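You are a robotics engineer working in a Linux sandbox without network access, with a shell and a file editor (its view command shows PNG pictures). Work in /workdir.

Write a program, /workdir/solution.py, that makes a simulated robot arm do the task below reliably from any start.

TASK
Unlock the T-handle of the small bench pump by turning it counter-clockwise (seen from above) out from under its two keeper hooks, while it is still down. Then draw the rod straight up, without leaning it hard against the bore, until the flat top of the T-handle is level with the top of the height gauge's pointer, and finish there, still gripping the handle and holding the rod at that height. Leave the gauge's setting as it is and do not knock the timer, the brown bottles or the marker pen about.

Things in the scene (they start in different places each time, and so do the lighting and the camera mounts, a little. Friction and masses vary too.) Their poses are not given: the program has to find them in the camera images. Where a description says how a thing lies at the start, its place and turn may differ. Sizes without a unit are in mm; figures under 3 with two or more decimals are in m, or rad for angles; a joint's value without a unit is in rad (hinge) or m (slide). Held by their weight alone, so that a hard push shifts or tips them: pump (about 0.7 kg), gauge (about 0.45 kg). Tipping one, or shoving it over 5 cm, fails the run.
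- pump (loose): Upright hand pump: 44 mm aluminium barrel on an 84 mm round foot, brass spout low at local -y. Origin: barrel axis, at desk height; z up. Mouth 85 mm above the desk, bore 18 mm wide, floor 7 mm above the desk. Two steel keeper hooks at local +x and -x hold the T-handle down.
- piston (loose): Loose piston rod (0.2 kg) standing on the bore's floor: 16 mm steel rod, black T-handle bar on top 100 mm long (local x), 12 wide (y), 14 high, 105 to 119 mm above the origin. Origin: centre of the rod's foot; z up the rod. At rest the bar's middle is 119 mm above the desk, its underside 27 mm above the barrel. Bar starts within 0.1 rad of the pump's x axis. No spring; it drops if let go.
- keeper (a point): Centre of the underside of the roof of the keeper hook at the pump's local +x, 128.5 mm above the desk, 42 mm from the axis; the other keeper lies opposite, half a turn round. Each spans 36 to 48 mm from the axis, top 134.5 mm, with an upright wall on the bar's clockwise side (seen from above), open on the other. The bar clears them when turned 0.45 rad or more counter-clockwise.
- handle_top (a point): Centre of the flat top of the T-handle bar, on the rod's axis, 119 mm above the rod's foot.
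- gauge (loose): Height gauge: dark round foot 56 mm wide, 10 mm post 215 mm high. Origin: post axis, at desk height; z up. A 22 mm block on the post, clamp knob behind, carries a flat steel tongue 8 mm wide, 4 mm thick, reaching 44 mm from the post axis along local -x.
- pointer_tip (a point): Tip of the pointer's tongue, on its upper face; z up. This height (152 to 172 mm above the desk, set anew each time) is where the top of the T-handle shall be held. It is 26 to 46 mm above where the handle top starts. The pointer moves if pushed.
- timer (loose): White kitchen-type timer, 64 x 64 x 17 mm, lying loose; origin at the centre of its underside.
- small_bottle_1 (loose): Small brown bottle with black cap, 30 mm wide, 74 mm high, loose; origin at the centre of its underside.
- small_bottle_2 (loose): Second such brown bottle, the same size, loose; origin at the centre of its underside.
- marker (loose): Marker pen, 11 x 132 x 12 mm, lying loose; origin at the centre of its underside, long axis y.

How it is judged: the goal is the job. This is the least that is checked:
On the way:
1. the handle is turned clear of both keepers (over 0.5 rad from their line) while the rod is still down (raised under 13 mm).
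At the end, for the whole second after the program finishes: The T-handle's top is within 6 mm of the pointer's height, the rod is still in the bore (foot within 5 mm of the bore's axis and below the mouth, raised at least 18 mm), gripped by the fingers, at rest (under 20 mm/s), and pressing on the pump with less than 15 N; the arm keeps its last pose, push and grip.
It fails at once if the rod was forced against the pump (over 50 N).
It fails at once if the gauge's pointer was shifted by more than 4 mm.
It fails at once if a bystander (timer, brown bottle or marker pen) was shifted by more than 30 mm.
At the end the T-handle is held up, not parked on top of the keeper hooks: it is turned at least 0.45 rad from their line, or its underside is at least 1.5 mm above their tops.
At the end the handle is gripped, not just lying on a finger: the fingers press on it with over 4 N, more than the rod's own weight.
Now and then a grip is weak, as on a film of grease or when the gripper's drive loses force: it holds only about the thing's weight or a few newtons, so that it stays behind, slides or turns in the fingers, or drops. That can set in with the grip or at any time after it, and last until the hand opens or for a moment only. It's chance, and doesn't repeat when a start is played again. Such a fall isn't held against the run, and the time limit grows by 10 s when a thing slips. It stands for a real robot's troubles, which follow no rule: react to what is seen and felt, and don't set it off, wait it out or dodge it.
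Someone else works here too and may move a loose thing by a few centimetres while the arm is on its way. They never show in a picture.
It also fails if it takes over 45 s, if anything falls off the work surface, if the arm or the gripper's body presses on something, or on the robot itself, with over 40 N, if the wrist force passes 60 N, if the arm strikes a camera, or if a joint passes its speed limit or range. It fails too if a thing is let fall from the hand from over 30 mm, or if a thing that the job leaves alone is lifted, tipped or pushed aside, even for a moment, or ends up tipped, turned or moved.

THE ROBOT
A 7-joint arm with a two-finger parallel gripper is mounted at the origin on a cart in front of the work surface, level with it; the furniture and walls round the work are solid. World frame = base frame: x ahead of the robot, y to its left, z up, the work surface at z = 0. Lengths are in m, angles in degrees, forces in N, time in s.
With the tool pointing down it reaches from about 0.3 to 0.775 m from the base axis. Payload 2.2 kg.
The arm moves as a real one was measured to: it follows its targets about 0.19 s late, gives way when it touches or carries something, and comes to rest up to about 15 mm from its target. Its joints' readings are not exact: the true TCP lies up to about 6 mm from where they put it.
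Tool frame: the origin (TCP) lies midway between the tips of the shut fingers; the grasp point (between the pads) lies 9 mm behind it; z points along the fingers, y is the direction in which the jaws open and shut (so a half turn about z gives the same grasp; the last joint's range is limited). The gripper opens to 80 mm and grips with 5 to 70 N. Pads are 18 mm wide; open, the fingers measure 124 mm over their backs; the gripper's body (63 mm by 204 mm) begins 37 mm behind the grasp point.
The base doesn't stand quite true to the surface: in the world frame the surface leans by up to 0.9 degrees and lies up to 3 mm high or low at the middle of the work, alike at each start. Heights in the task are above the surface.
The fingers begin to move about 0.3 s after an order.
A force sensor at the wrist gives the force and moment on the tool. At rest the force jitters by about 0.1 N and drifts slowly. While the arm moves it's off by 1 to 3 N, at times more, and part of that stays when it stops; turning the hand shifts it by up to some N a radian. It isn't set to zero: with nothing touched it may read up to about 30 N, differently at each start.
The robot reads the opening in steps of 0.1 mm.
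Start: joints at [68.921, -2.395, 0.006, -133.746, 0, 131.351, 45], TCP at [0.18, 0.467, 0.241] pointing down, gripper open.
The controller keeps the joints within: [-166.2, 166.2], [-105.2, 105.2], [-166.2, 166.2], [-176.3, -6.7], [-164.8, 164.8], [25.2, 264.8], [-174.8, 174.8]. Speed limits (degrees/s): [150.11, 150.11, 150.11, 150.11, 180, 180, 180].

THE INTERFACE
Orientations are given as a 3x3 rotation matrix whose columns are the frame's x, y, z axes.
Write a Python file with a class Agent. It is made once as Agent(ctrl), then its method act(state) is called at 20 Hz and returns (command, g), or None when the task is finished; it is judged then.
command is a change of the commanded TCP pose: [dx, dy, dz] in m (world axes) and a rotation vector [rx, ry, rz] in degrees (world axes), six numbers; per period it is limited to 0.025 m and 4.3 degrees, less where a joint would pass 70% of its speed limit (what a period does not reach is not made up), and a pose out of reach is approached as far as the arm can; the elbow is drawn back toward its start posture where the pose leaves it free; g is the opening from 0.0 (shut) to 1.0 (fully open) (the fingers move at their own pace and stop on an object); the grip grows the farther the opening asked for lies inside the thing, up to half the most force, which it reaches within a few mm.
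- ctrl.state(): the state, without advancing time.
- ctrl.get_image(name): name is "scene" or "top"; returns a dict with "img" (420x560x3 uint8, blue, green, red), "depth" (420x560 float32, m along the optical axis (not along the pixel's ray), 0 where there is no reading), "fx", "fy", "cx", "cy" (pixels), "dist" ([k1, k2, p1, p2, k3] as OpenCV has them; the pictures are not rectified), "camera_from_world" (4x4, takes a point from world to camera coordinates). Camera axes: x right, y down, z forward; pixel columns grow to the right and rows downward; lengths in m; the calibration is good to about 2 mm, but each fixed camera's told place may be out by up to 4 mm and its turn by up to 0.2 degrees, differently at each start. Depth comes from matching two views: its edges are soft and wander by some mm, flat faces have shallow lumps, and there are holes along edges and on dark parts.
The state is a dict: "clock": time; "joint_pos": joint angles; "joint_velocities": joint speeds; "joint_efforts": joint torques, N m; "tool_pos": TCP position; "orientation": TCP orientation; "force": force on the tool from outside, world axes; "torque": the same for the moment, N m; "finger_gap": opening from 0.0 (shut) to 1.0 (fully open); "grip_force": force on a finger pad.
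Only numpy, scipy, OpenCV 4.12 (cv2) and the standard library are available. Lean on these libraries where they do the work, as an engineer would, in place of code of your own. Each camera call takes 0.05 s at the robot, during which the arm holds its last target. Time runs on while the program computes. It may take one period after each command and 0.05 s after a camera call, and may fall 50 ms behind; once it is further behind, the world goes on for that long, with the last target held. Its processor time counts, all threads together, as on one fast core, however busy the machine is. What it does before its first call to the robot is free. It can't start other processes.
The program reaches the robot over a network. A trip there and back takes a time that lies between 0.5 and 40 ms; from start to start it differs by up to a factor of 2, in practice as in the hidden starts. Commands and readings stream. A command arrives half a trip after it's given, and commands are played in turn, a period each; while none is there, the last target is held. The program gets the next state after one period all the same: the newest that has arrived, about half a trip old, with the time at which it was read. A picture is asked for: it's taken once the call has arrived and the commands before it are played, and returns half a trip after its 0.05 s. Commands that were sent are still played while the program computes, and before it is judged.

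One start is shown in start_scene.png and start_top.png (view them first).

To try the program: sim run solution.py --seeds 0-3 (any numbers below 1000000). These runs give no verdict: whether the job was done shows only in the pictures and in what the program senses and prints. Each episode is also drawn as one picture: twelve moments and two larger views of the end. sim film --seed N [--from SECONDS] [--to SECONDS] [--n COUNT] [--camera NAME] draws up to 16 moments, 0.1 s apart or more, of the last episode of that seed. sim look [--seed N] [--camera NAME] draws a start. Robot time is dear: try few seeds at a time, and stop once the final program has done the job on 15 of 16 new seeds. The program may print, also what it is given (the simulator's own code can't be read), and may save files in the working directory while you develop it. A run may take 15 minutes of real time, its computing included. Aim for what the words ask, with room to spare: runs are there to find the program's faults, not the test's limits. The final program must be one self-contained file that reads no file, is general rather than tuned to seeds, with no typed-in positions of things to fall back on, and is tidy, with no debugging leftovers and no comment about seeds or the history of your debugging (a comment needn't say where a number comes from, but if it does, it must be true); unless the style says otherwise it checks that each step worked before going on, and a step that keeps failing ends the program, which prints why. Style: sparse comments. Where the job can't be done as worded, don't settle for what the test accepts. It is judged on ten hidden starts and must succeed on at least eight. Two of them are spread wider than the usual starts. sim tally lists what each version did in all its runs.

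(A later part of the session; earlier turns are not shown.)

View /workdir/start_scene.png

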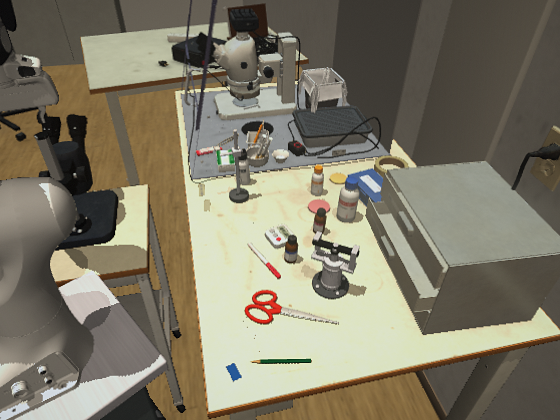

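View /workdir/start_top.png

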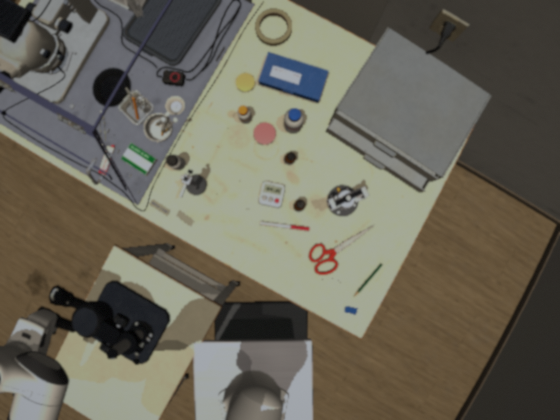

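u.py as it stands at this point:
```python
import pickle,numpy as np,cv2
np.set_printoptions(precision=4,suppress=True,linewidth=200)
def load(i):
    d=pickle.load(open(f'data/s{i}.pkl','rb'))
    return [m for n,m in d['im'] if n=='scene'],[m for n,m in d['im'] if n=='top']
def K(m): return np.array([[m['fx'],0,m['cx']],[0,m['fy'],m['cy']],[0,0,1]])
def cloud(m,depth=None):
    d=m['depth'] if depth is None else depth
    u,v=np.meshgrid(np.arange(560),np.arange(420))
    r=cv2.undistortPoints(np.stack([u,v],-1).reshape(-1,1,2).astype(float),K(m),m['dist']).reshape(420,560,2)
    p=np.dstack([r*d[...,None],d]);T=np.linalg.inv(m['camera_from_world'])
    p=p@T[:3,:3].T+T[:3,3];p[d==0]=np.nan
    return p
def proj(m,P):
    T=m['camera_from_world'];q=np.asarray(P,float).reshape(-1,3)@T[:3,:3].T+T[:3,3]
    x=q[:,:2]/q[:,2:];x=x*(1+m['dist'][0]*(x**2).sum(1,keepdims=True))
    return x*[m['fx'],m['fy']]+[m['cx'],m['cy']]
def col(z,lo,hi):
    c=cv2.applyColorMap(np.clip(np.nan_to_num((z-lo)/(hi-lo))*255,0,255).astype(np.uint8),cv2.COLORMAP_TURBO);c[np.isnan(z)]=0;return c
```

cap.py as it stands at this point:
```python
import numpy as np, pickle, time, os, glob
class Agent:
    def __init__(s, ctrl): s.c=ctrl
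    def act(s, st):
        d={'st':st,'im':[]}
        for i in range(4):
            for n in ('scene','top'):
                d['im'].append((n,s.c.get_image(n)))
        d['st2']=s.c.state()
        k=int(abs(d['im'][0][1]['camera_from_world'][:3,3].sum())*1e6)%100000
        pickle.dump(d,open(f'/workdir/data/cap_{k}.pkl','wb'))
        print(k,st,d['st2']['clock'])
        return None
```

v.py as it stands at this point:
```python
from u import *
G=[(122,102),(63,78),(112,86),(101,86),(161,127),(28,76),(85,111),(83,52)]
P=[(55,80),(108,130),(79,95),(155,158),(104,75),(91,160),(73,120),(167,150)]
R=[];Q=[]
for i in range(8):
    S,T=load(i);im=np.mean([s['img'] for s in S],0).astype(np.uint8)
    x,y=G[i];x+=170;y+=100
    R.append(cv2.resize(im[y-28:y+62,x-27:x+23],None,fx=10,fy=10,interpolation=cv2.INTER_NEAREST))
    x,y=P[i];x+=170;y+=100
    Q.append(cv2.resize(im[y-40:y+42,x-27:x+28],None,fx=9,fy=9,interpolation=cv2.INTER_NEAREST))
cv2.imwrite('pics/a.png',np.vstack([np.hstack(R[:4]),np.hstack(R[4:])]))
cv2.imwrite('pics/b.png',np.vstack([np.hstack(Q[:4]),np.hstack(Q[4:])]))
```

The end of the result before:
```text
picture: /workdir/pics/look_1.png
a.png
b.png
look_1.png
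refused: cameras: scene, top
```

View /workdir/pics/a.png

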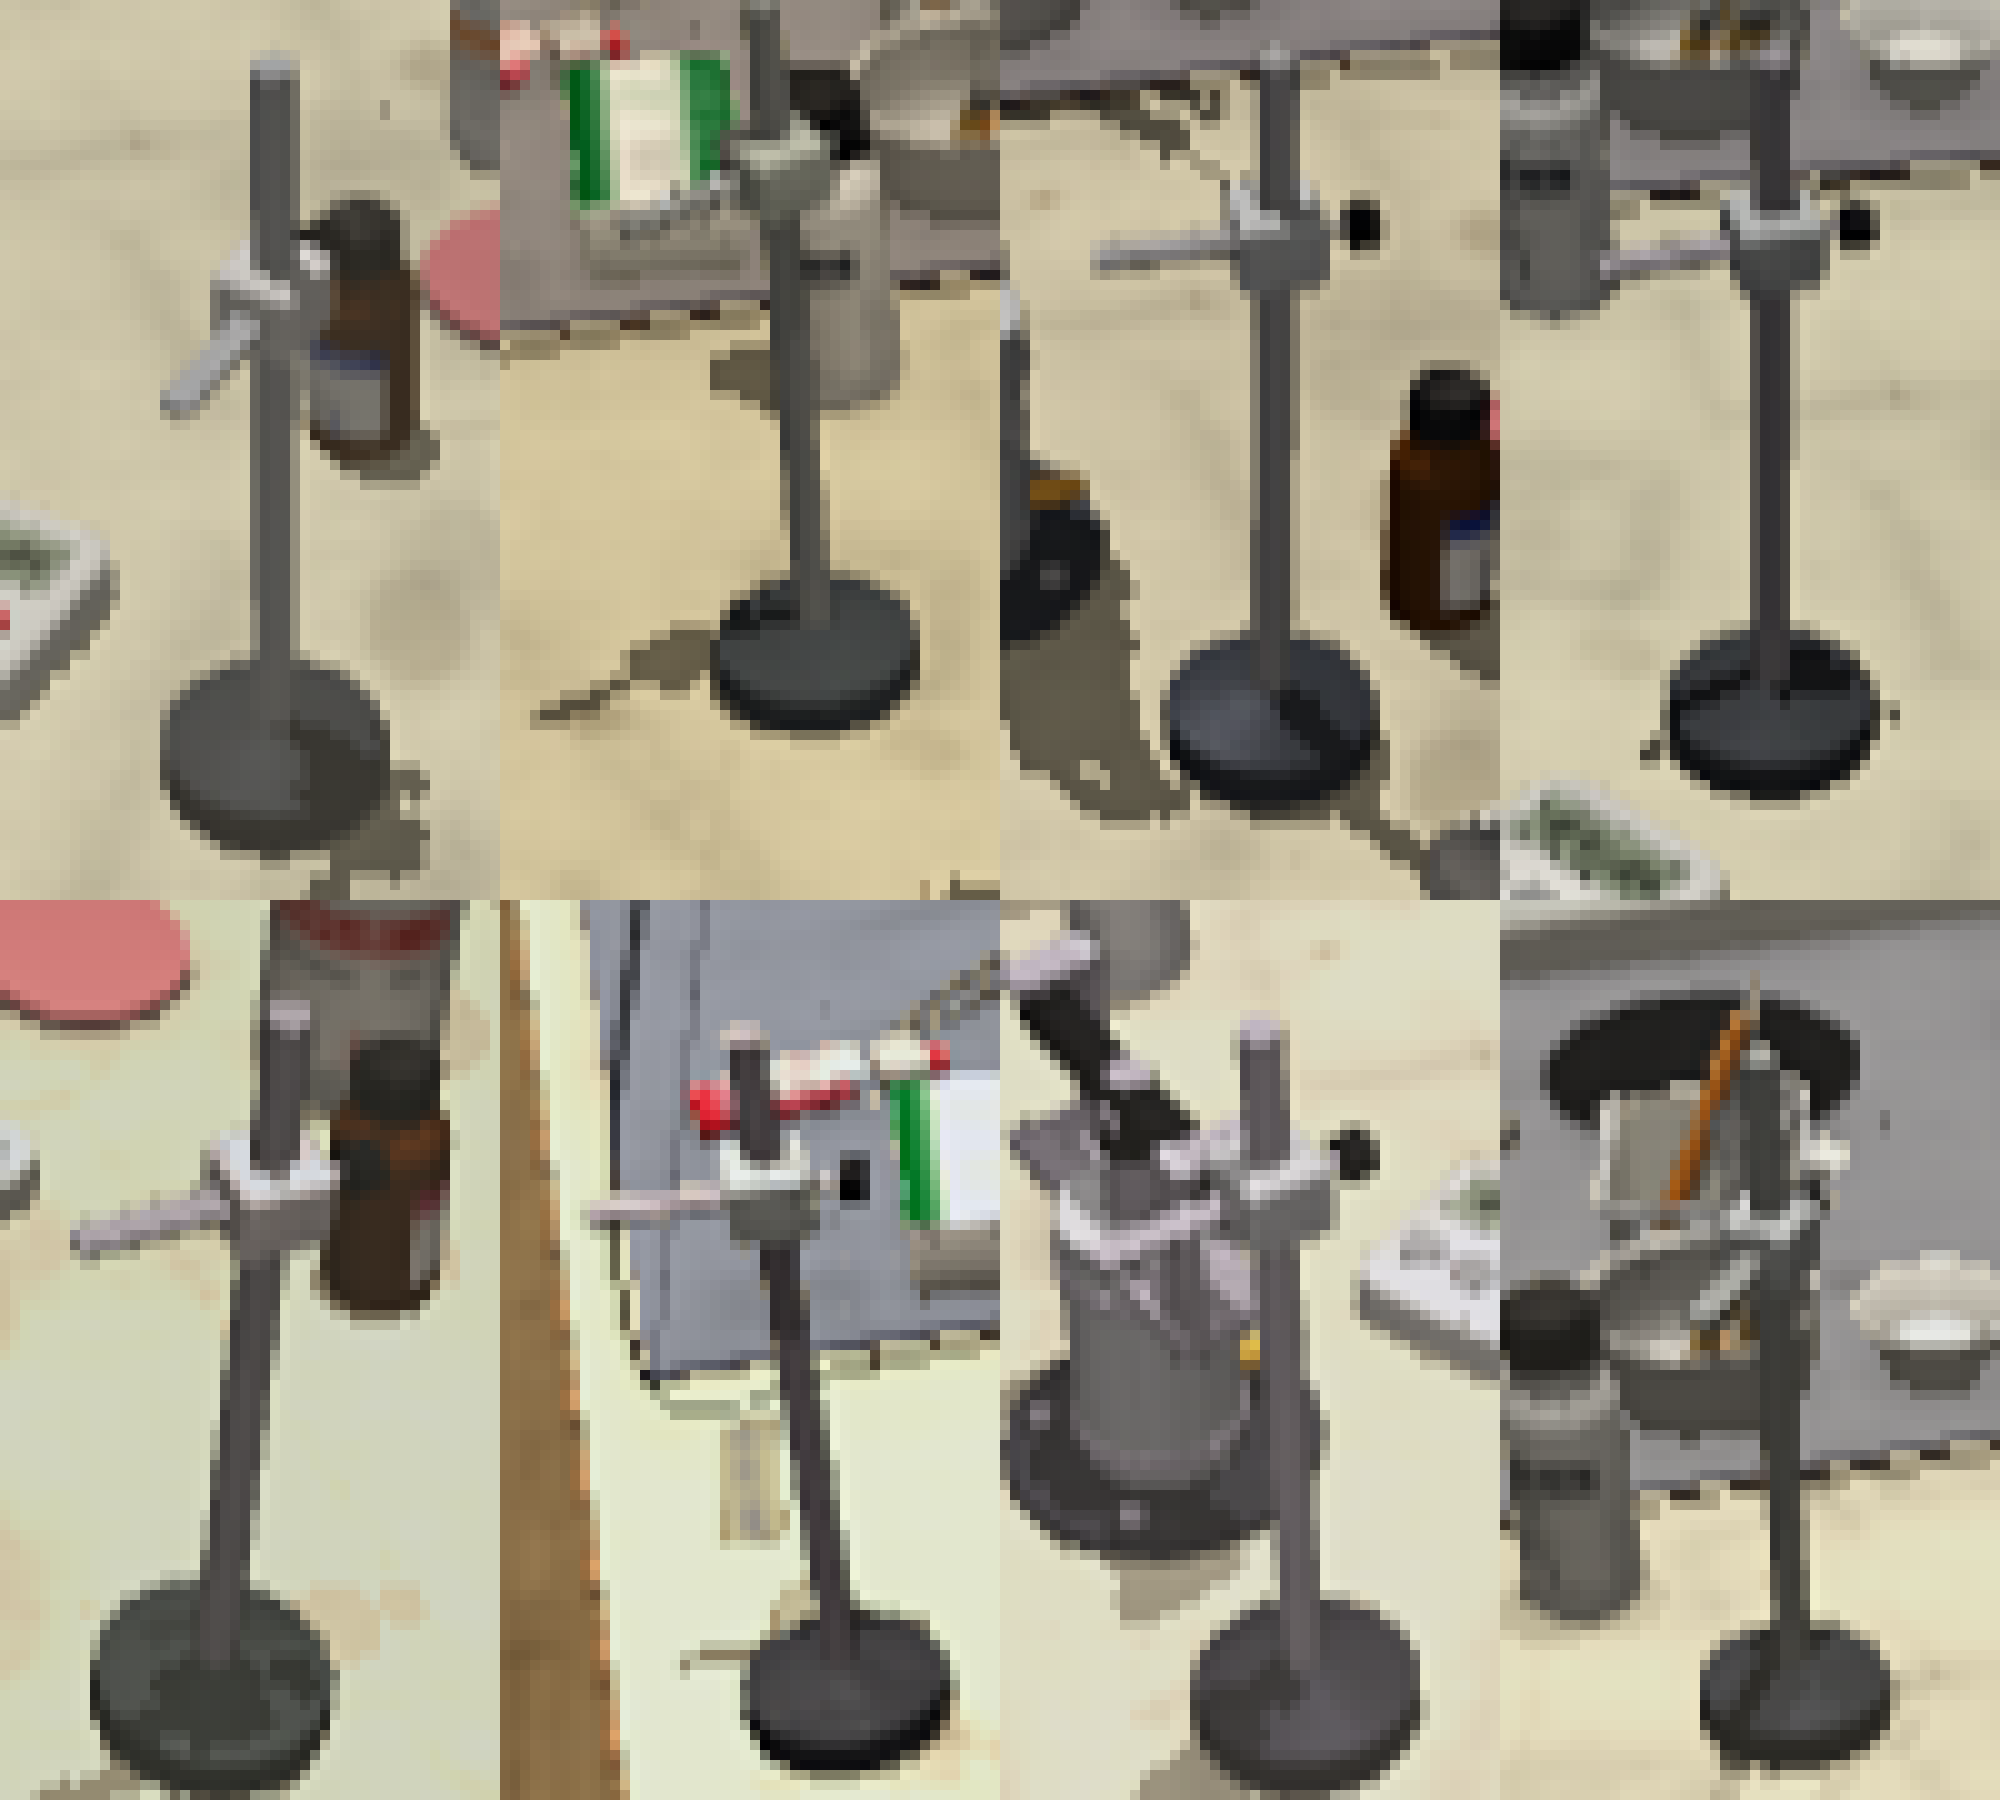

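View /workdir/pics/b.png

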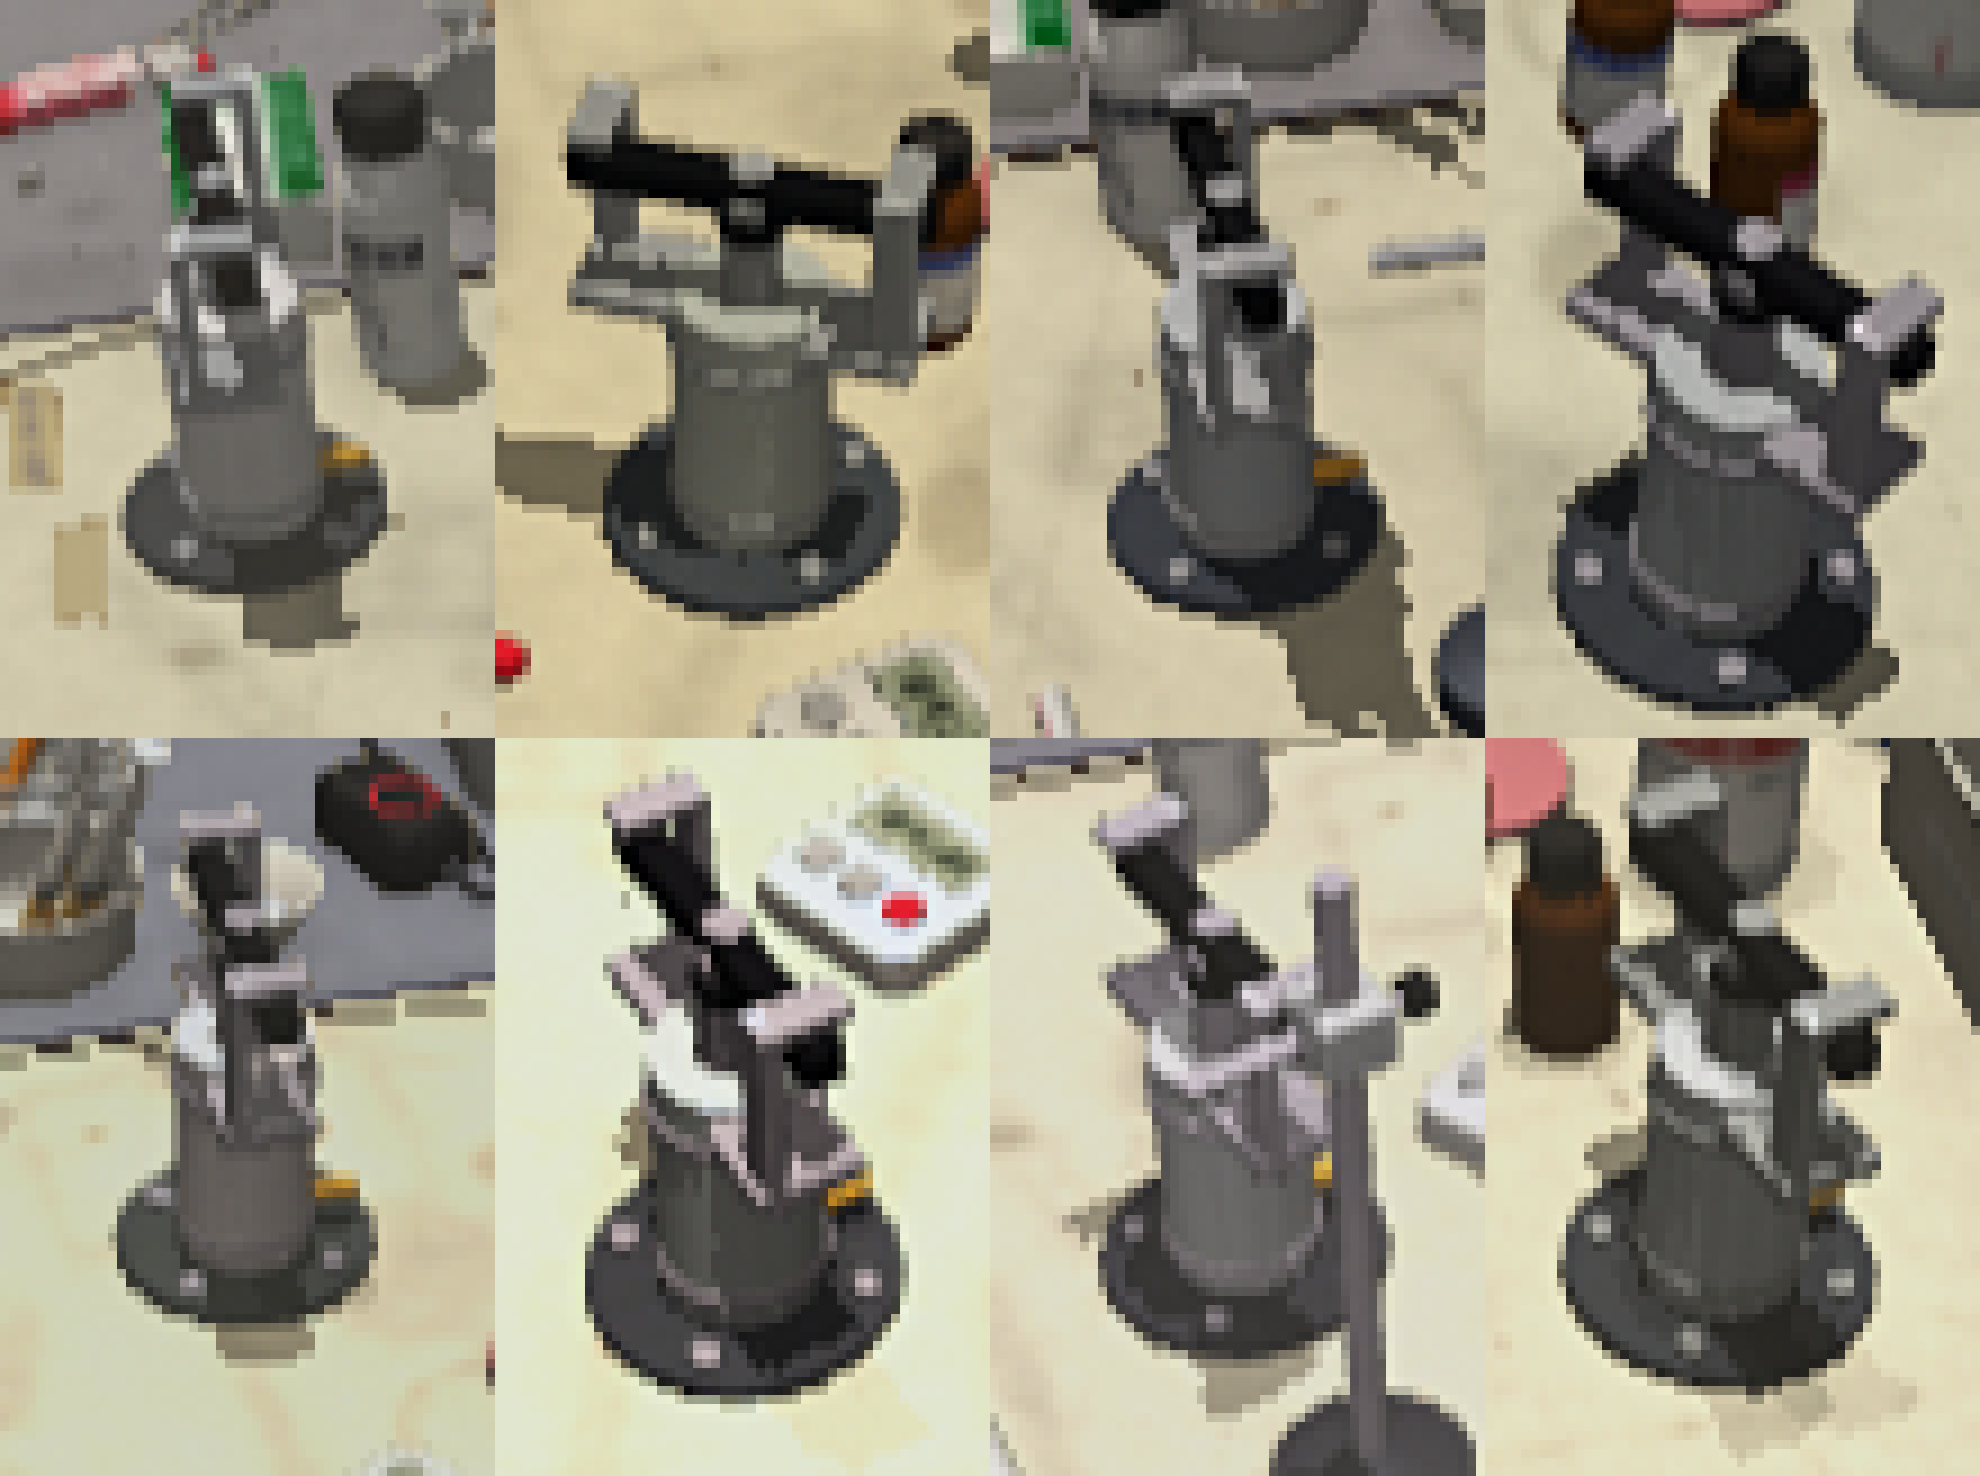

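```bash
cd /workdir; cat > v.py <<'E'
from u import *
H=np.full((2,700,500),-1.)
for i in range(8):
    S,T=load(i);o=[]
    for k,A in enumerate((S,T)):
        P=np.concatenate([cloud(m).reshape(-1,3) for m in A]);P=P[~np.isnan(P[:,0])]
        if i<1:
            r=((0.8-P[:,1])/.002).astype(int);c=((P[:,0])/.002).astype(int);ok=(r>=0)&(r<700)&(c>=0)&(c<500)
            np.maximum.at(H[k],(r[ok],c[ok]),P[ok,2])
        Q=P[(np.hypot(P[:,0]-.52,P[:,1]+.05)<.25)&(abs(P[:,2])<.03)]
        X=np.c_[Q[:,0]-.5,Q[:,1],np.ones(len(Q))];w=np.ones(len(Q),bool)
        for t in(.02,.01,.006,.006):
            c=np.linalg.lstsq(X[w],Q[w,2],rcond=None)[0];w=abs(X@c-Q[:,2])<t
        o+=[np.degrees(c[0]),np.degrees(c[1]),c[2]*1e3]
    print(np.round(o,2))
H[H==-1]=np.nan
im=np.hstack([col(h,-.05,.55) for h in H])
for k in (0,500):
  for y in np.arange(-.5,.81,.1): cv2.putText(im,'%.1f'%y,(k,int((0.8-y)/.002)),0,.4,(255,255,255))
  for x in np.arange(.1,1,.1): cv2.putText(im,'|%.1f'%x,(k+int(x/.002),690),0,.4,(255,255,255))
cv2.imwrite('pics/a.png',cv2.resize(im,None,fx=1.8,fy=1.8))
E
python3 v.py
```

View /workdir/pics/a.png

View /workdir/pics/look_1.png

```text
[ 0.44  0.58  6.98  0.41  0.01 -1.06]
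[ 0.71  0.59 -1.13  0.37  0.31 -4.64]
[0.8  0.59 4.71 0.61 0.29 2.58]
[ 0.7   0.05  3.51  0.45 -0.55 -1.61]
[ 0.56  0.17  0.96  0.53 -0.17 -0.84]
[0.59 0.24 3.6  0.22 0.01 0.95]
[ 0.65  0.1   5.62  0.54 -0.06 -5.83]
[ 0.67  0.21  0.83  0.55 -0.05  5.08]
```

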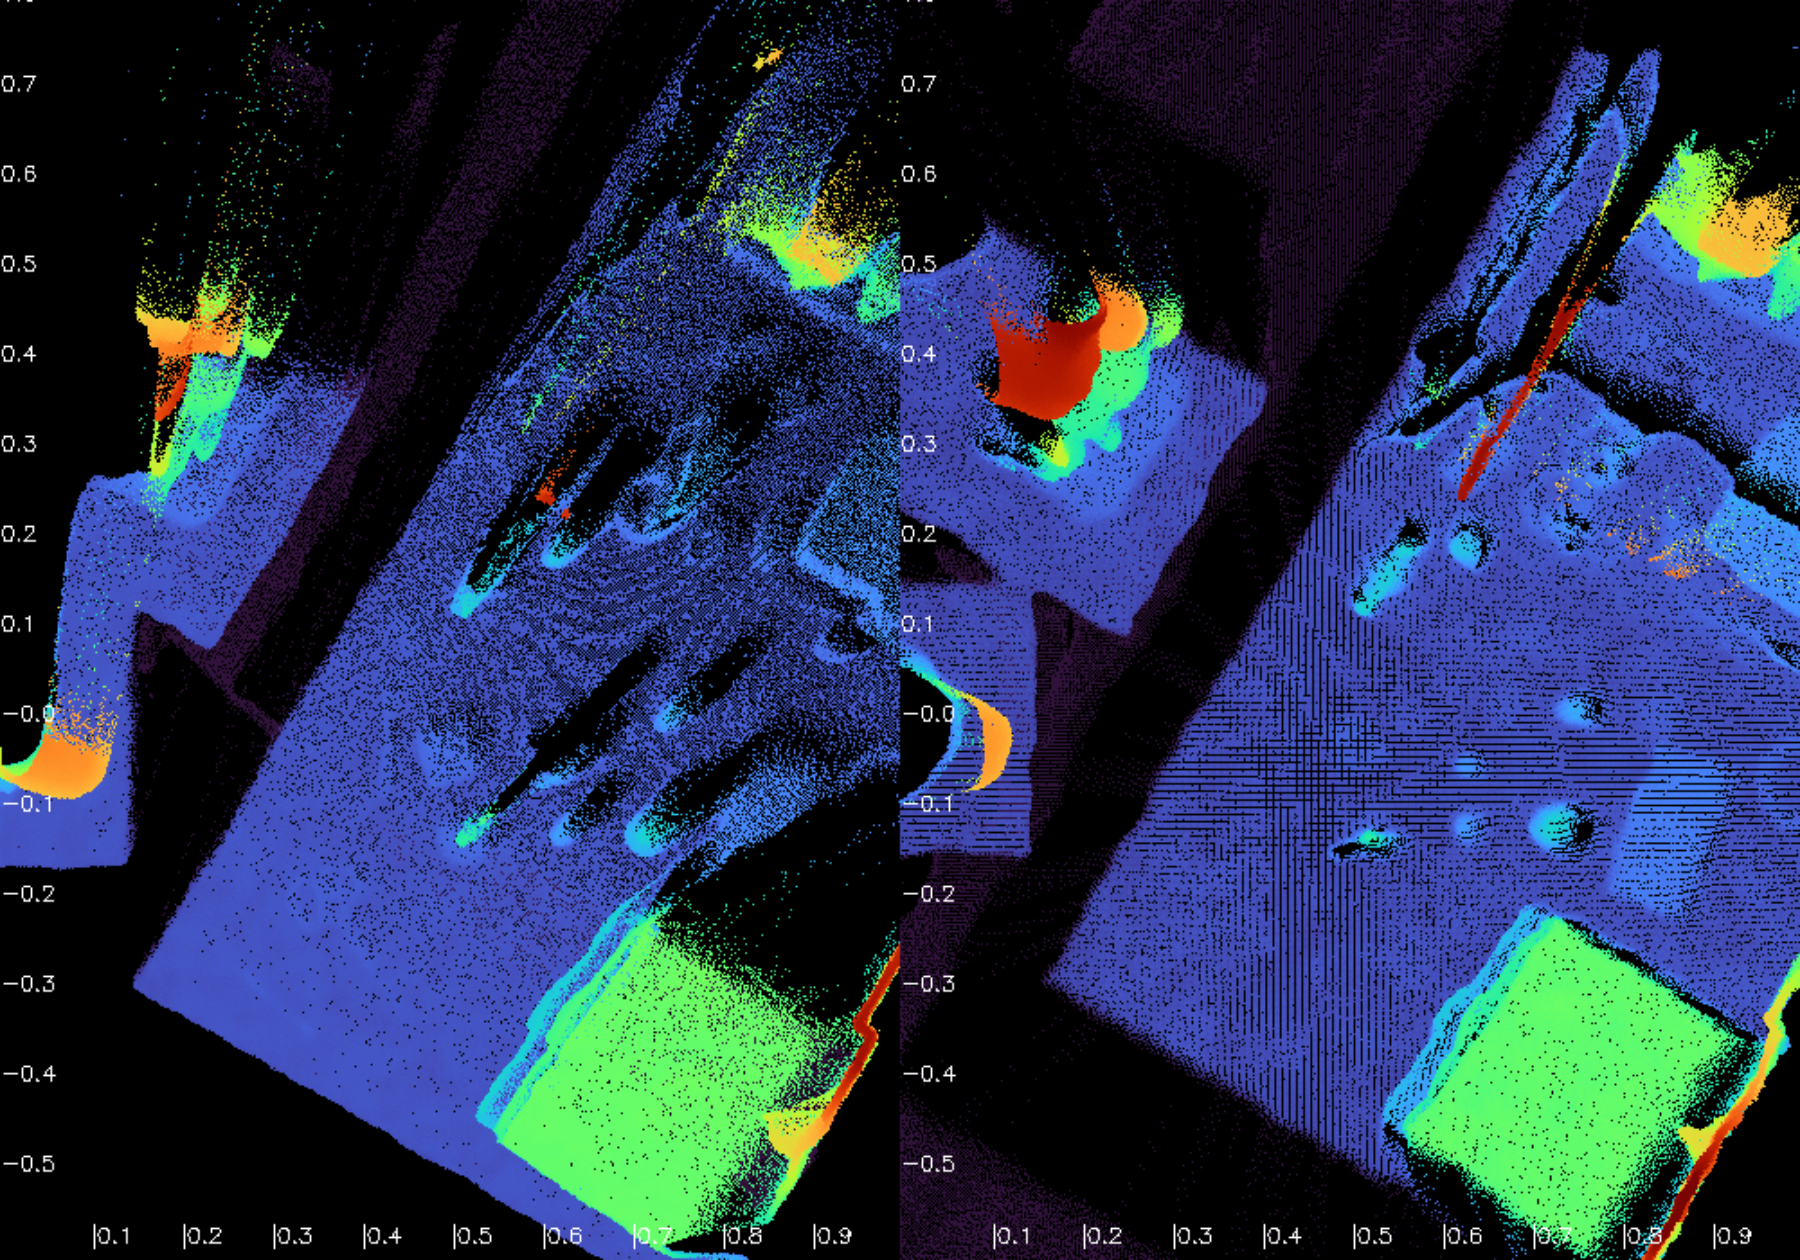

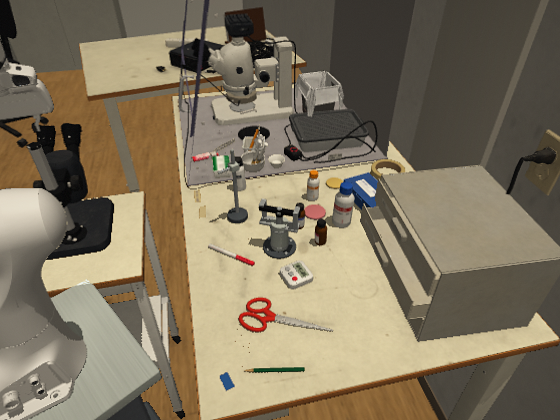

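```bash
cd /workdir; cat > v.py <<'E'
from u import *
S,T=load(0)
R=[]
for A,(x,y) in((S,(0,30)),(T,(0,200))):
    m=A[0];im=cv2.resize(m['img'][y:y+220,x:x+240],None,fx=4,fy=4,interpolation=cv2.INTER_CUBIC)
    z=cloud(m)[y:y+220,x:x+240]
    c=cv2.resize(col(z[...,2],0,.55),None,fx=4,fy=4,interpolation=0)
    for v in range(10,220,15):
      for u in range(5,240,15):
        if z[v,u,2]>.05: cv2.putText(c,'%.2f'%z[v,u,2],(u*4-15,v*4),0,.45,(0,0,0))
    p=(proj(m,[.18,.467,.241])[0]-[x,y])*4;cv2.circle(im,tuple(p.astype(int)),5,(0,0,255),2)
    R.append(np.hstack([im,c]))
cv2.imwrite('pics/a.png',np.vstack(R))
E
python3 v.py
```

View /workdir/pics/a.png

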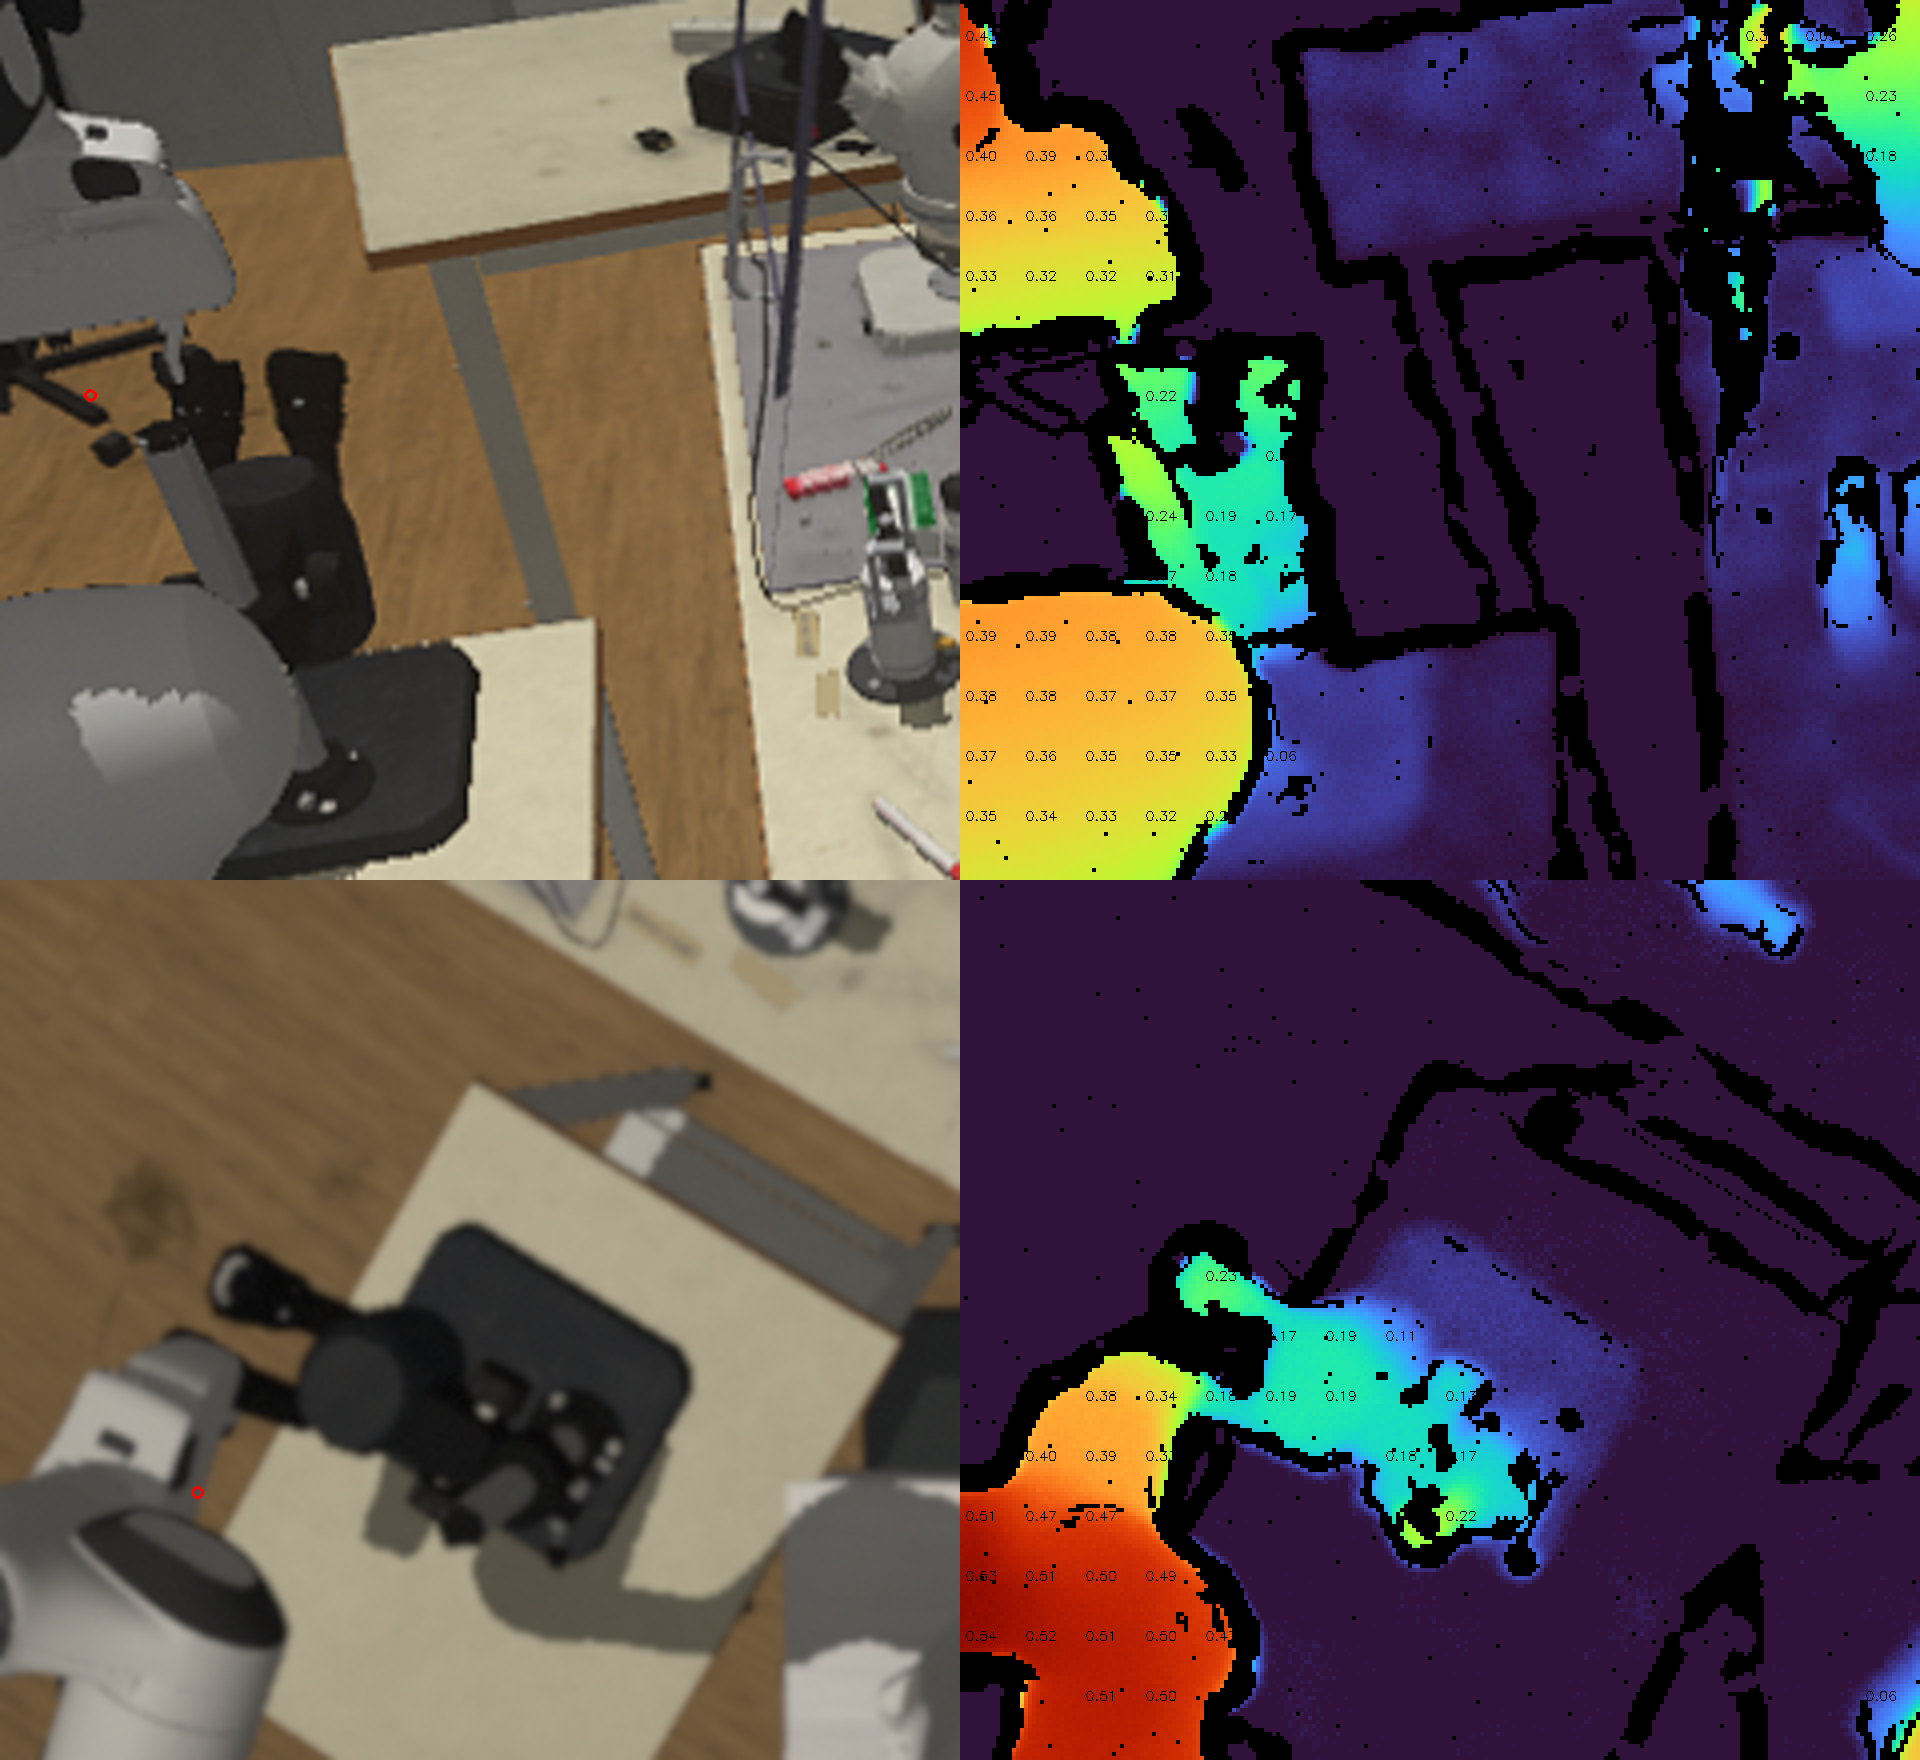

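```bash
cd /workdir; cat > cap.py <<'E'
import numpy as np, pickle
class Agent:
    def __init__(s, ctrl): s.c=ctrl
    def act(s, st):
        d={'st':st,'im':[]}
        for i in range(2):
            for n in ('scene','top'):
                d['im'].append((n,s.c.get_image(n)))
        k=int(abs(d['im'][0][1]['camera_from_world'][:3,3].sum())*1e8)%10000000
        pickle.dump(d,open(f'/workdir/data/cap_{k}.pkl','wb'))
        print('KEY',k)
        return None
E
sim run cap.py --seeds 8-31 > o.txt; i=8; for k in $(grep KEY o.txt | awk '{print $2}'); do mv data/cap_$k.pkl data/s$i.pkl; i=$((i+1)); done
cat > v.py <<'E'
from u import *
R=[cv2.resize(load(i)[0][0]['img'][110:320,180:390],None,fx=1.6,fy=1.6,interpolation=cv2.INTER_CUBIC) for i in range(8,32)]
cv2.imwrite('pics/a.png',np.vstack([np.hstack(R[k:k+6]) for k in range(0,24,6)]))
E
python3 v.py
```

View /workdir/pics/a.png

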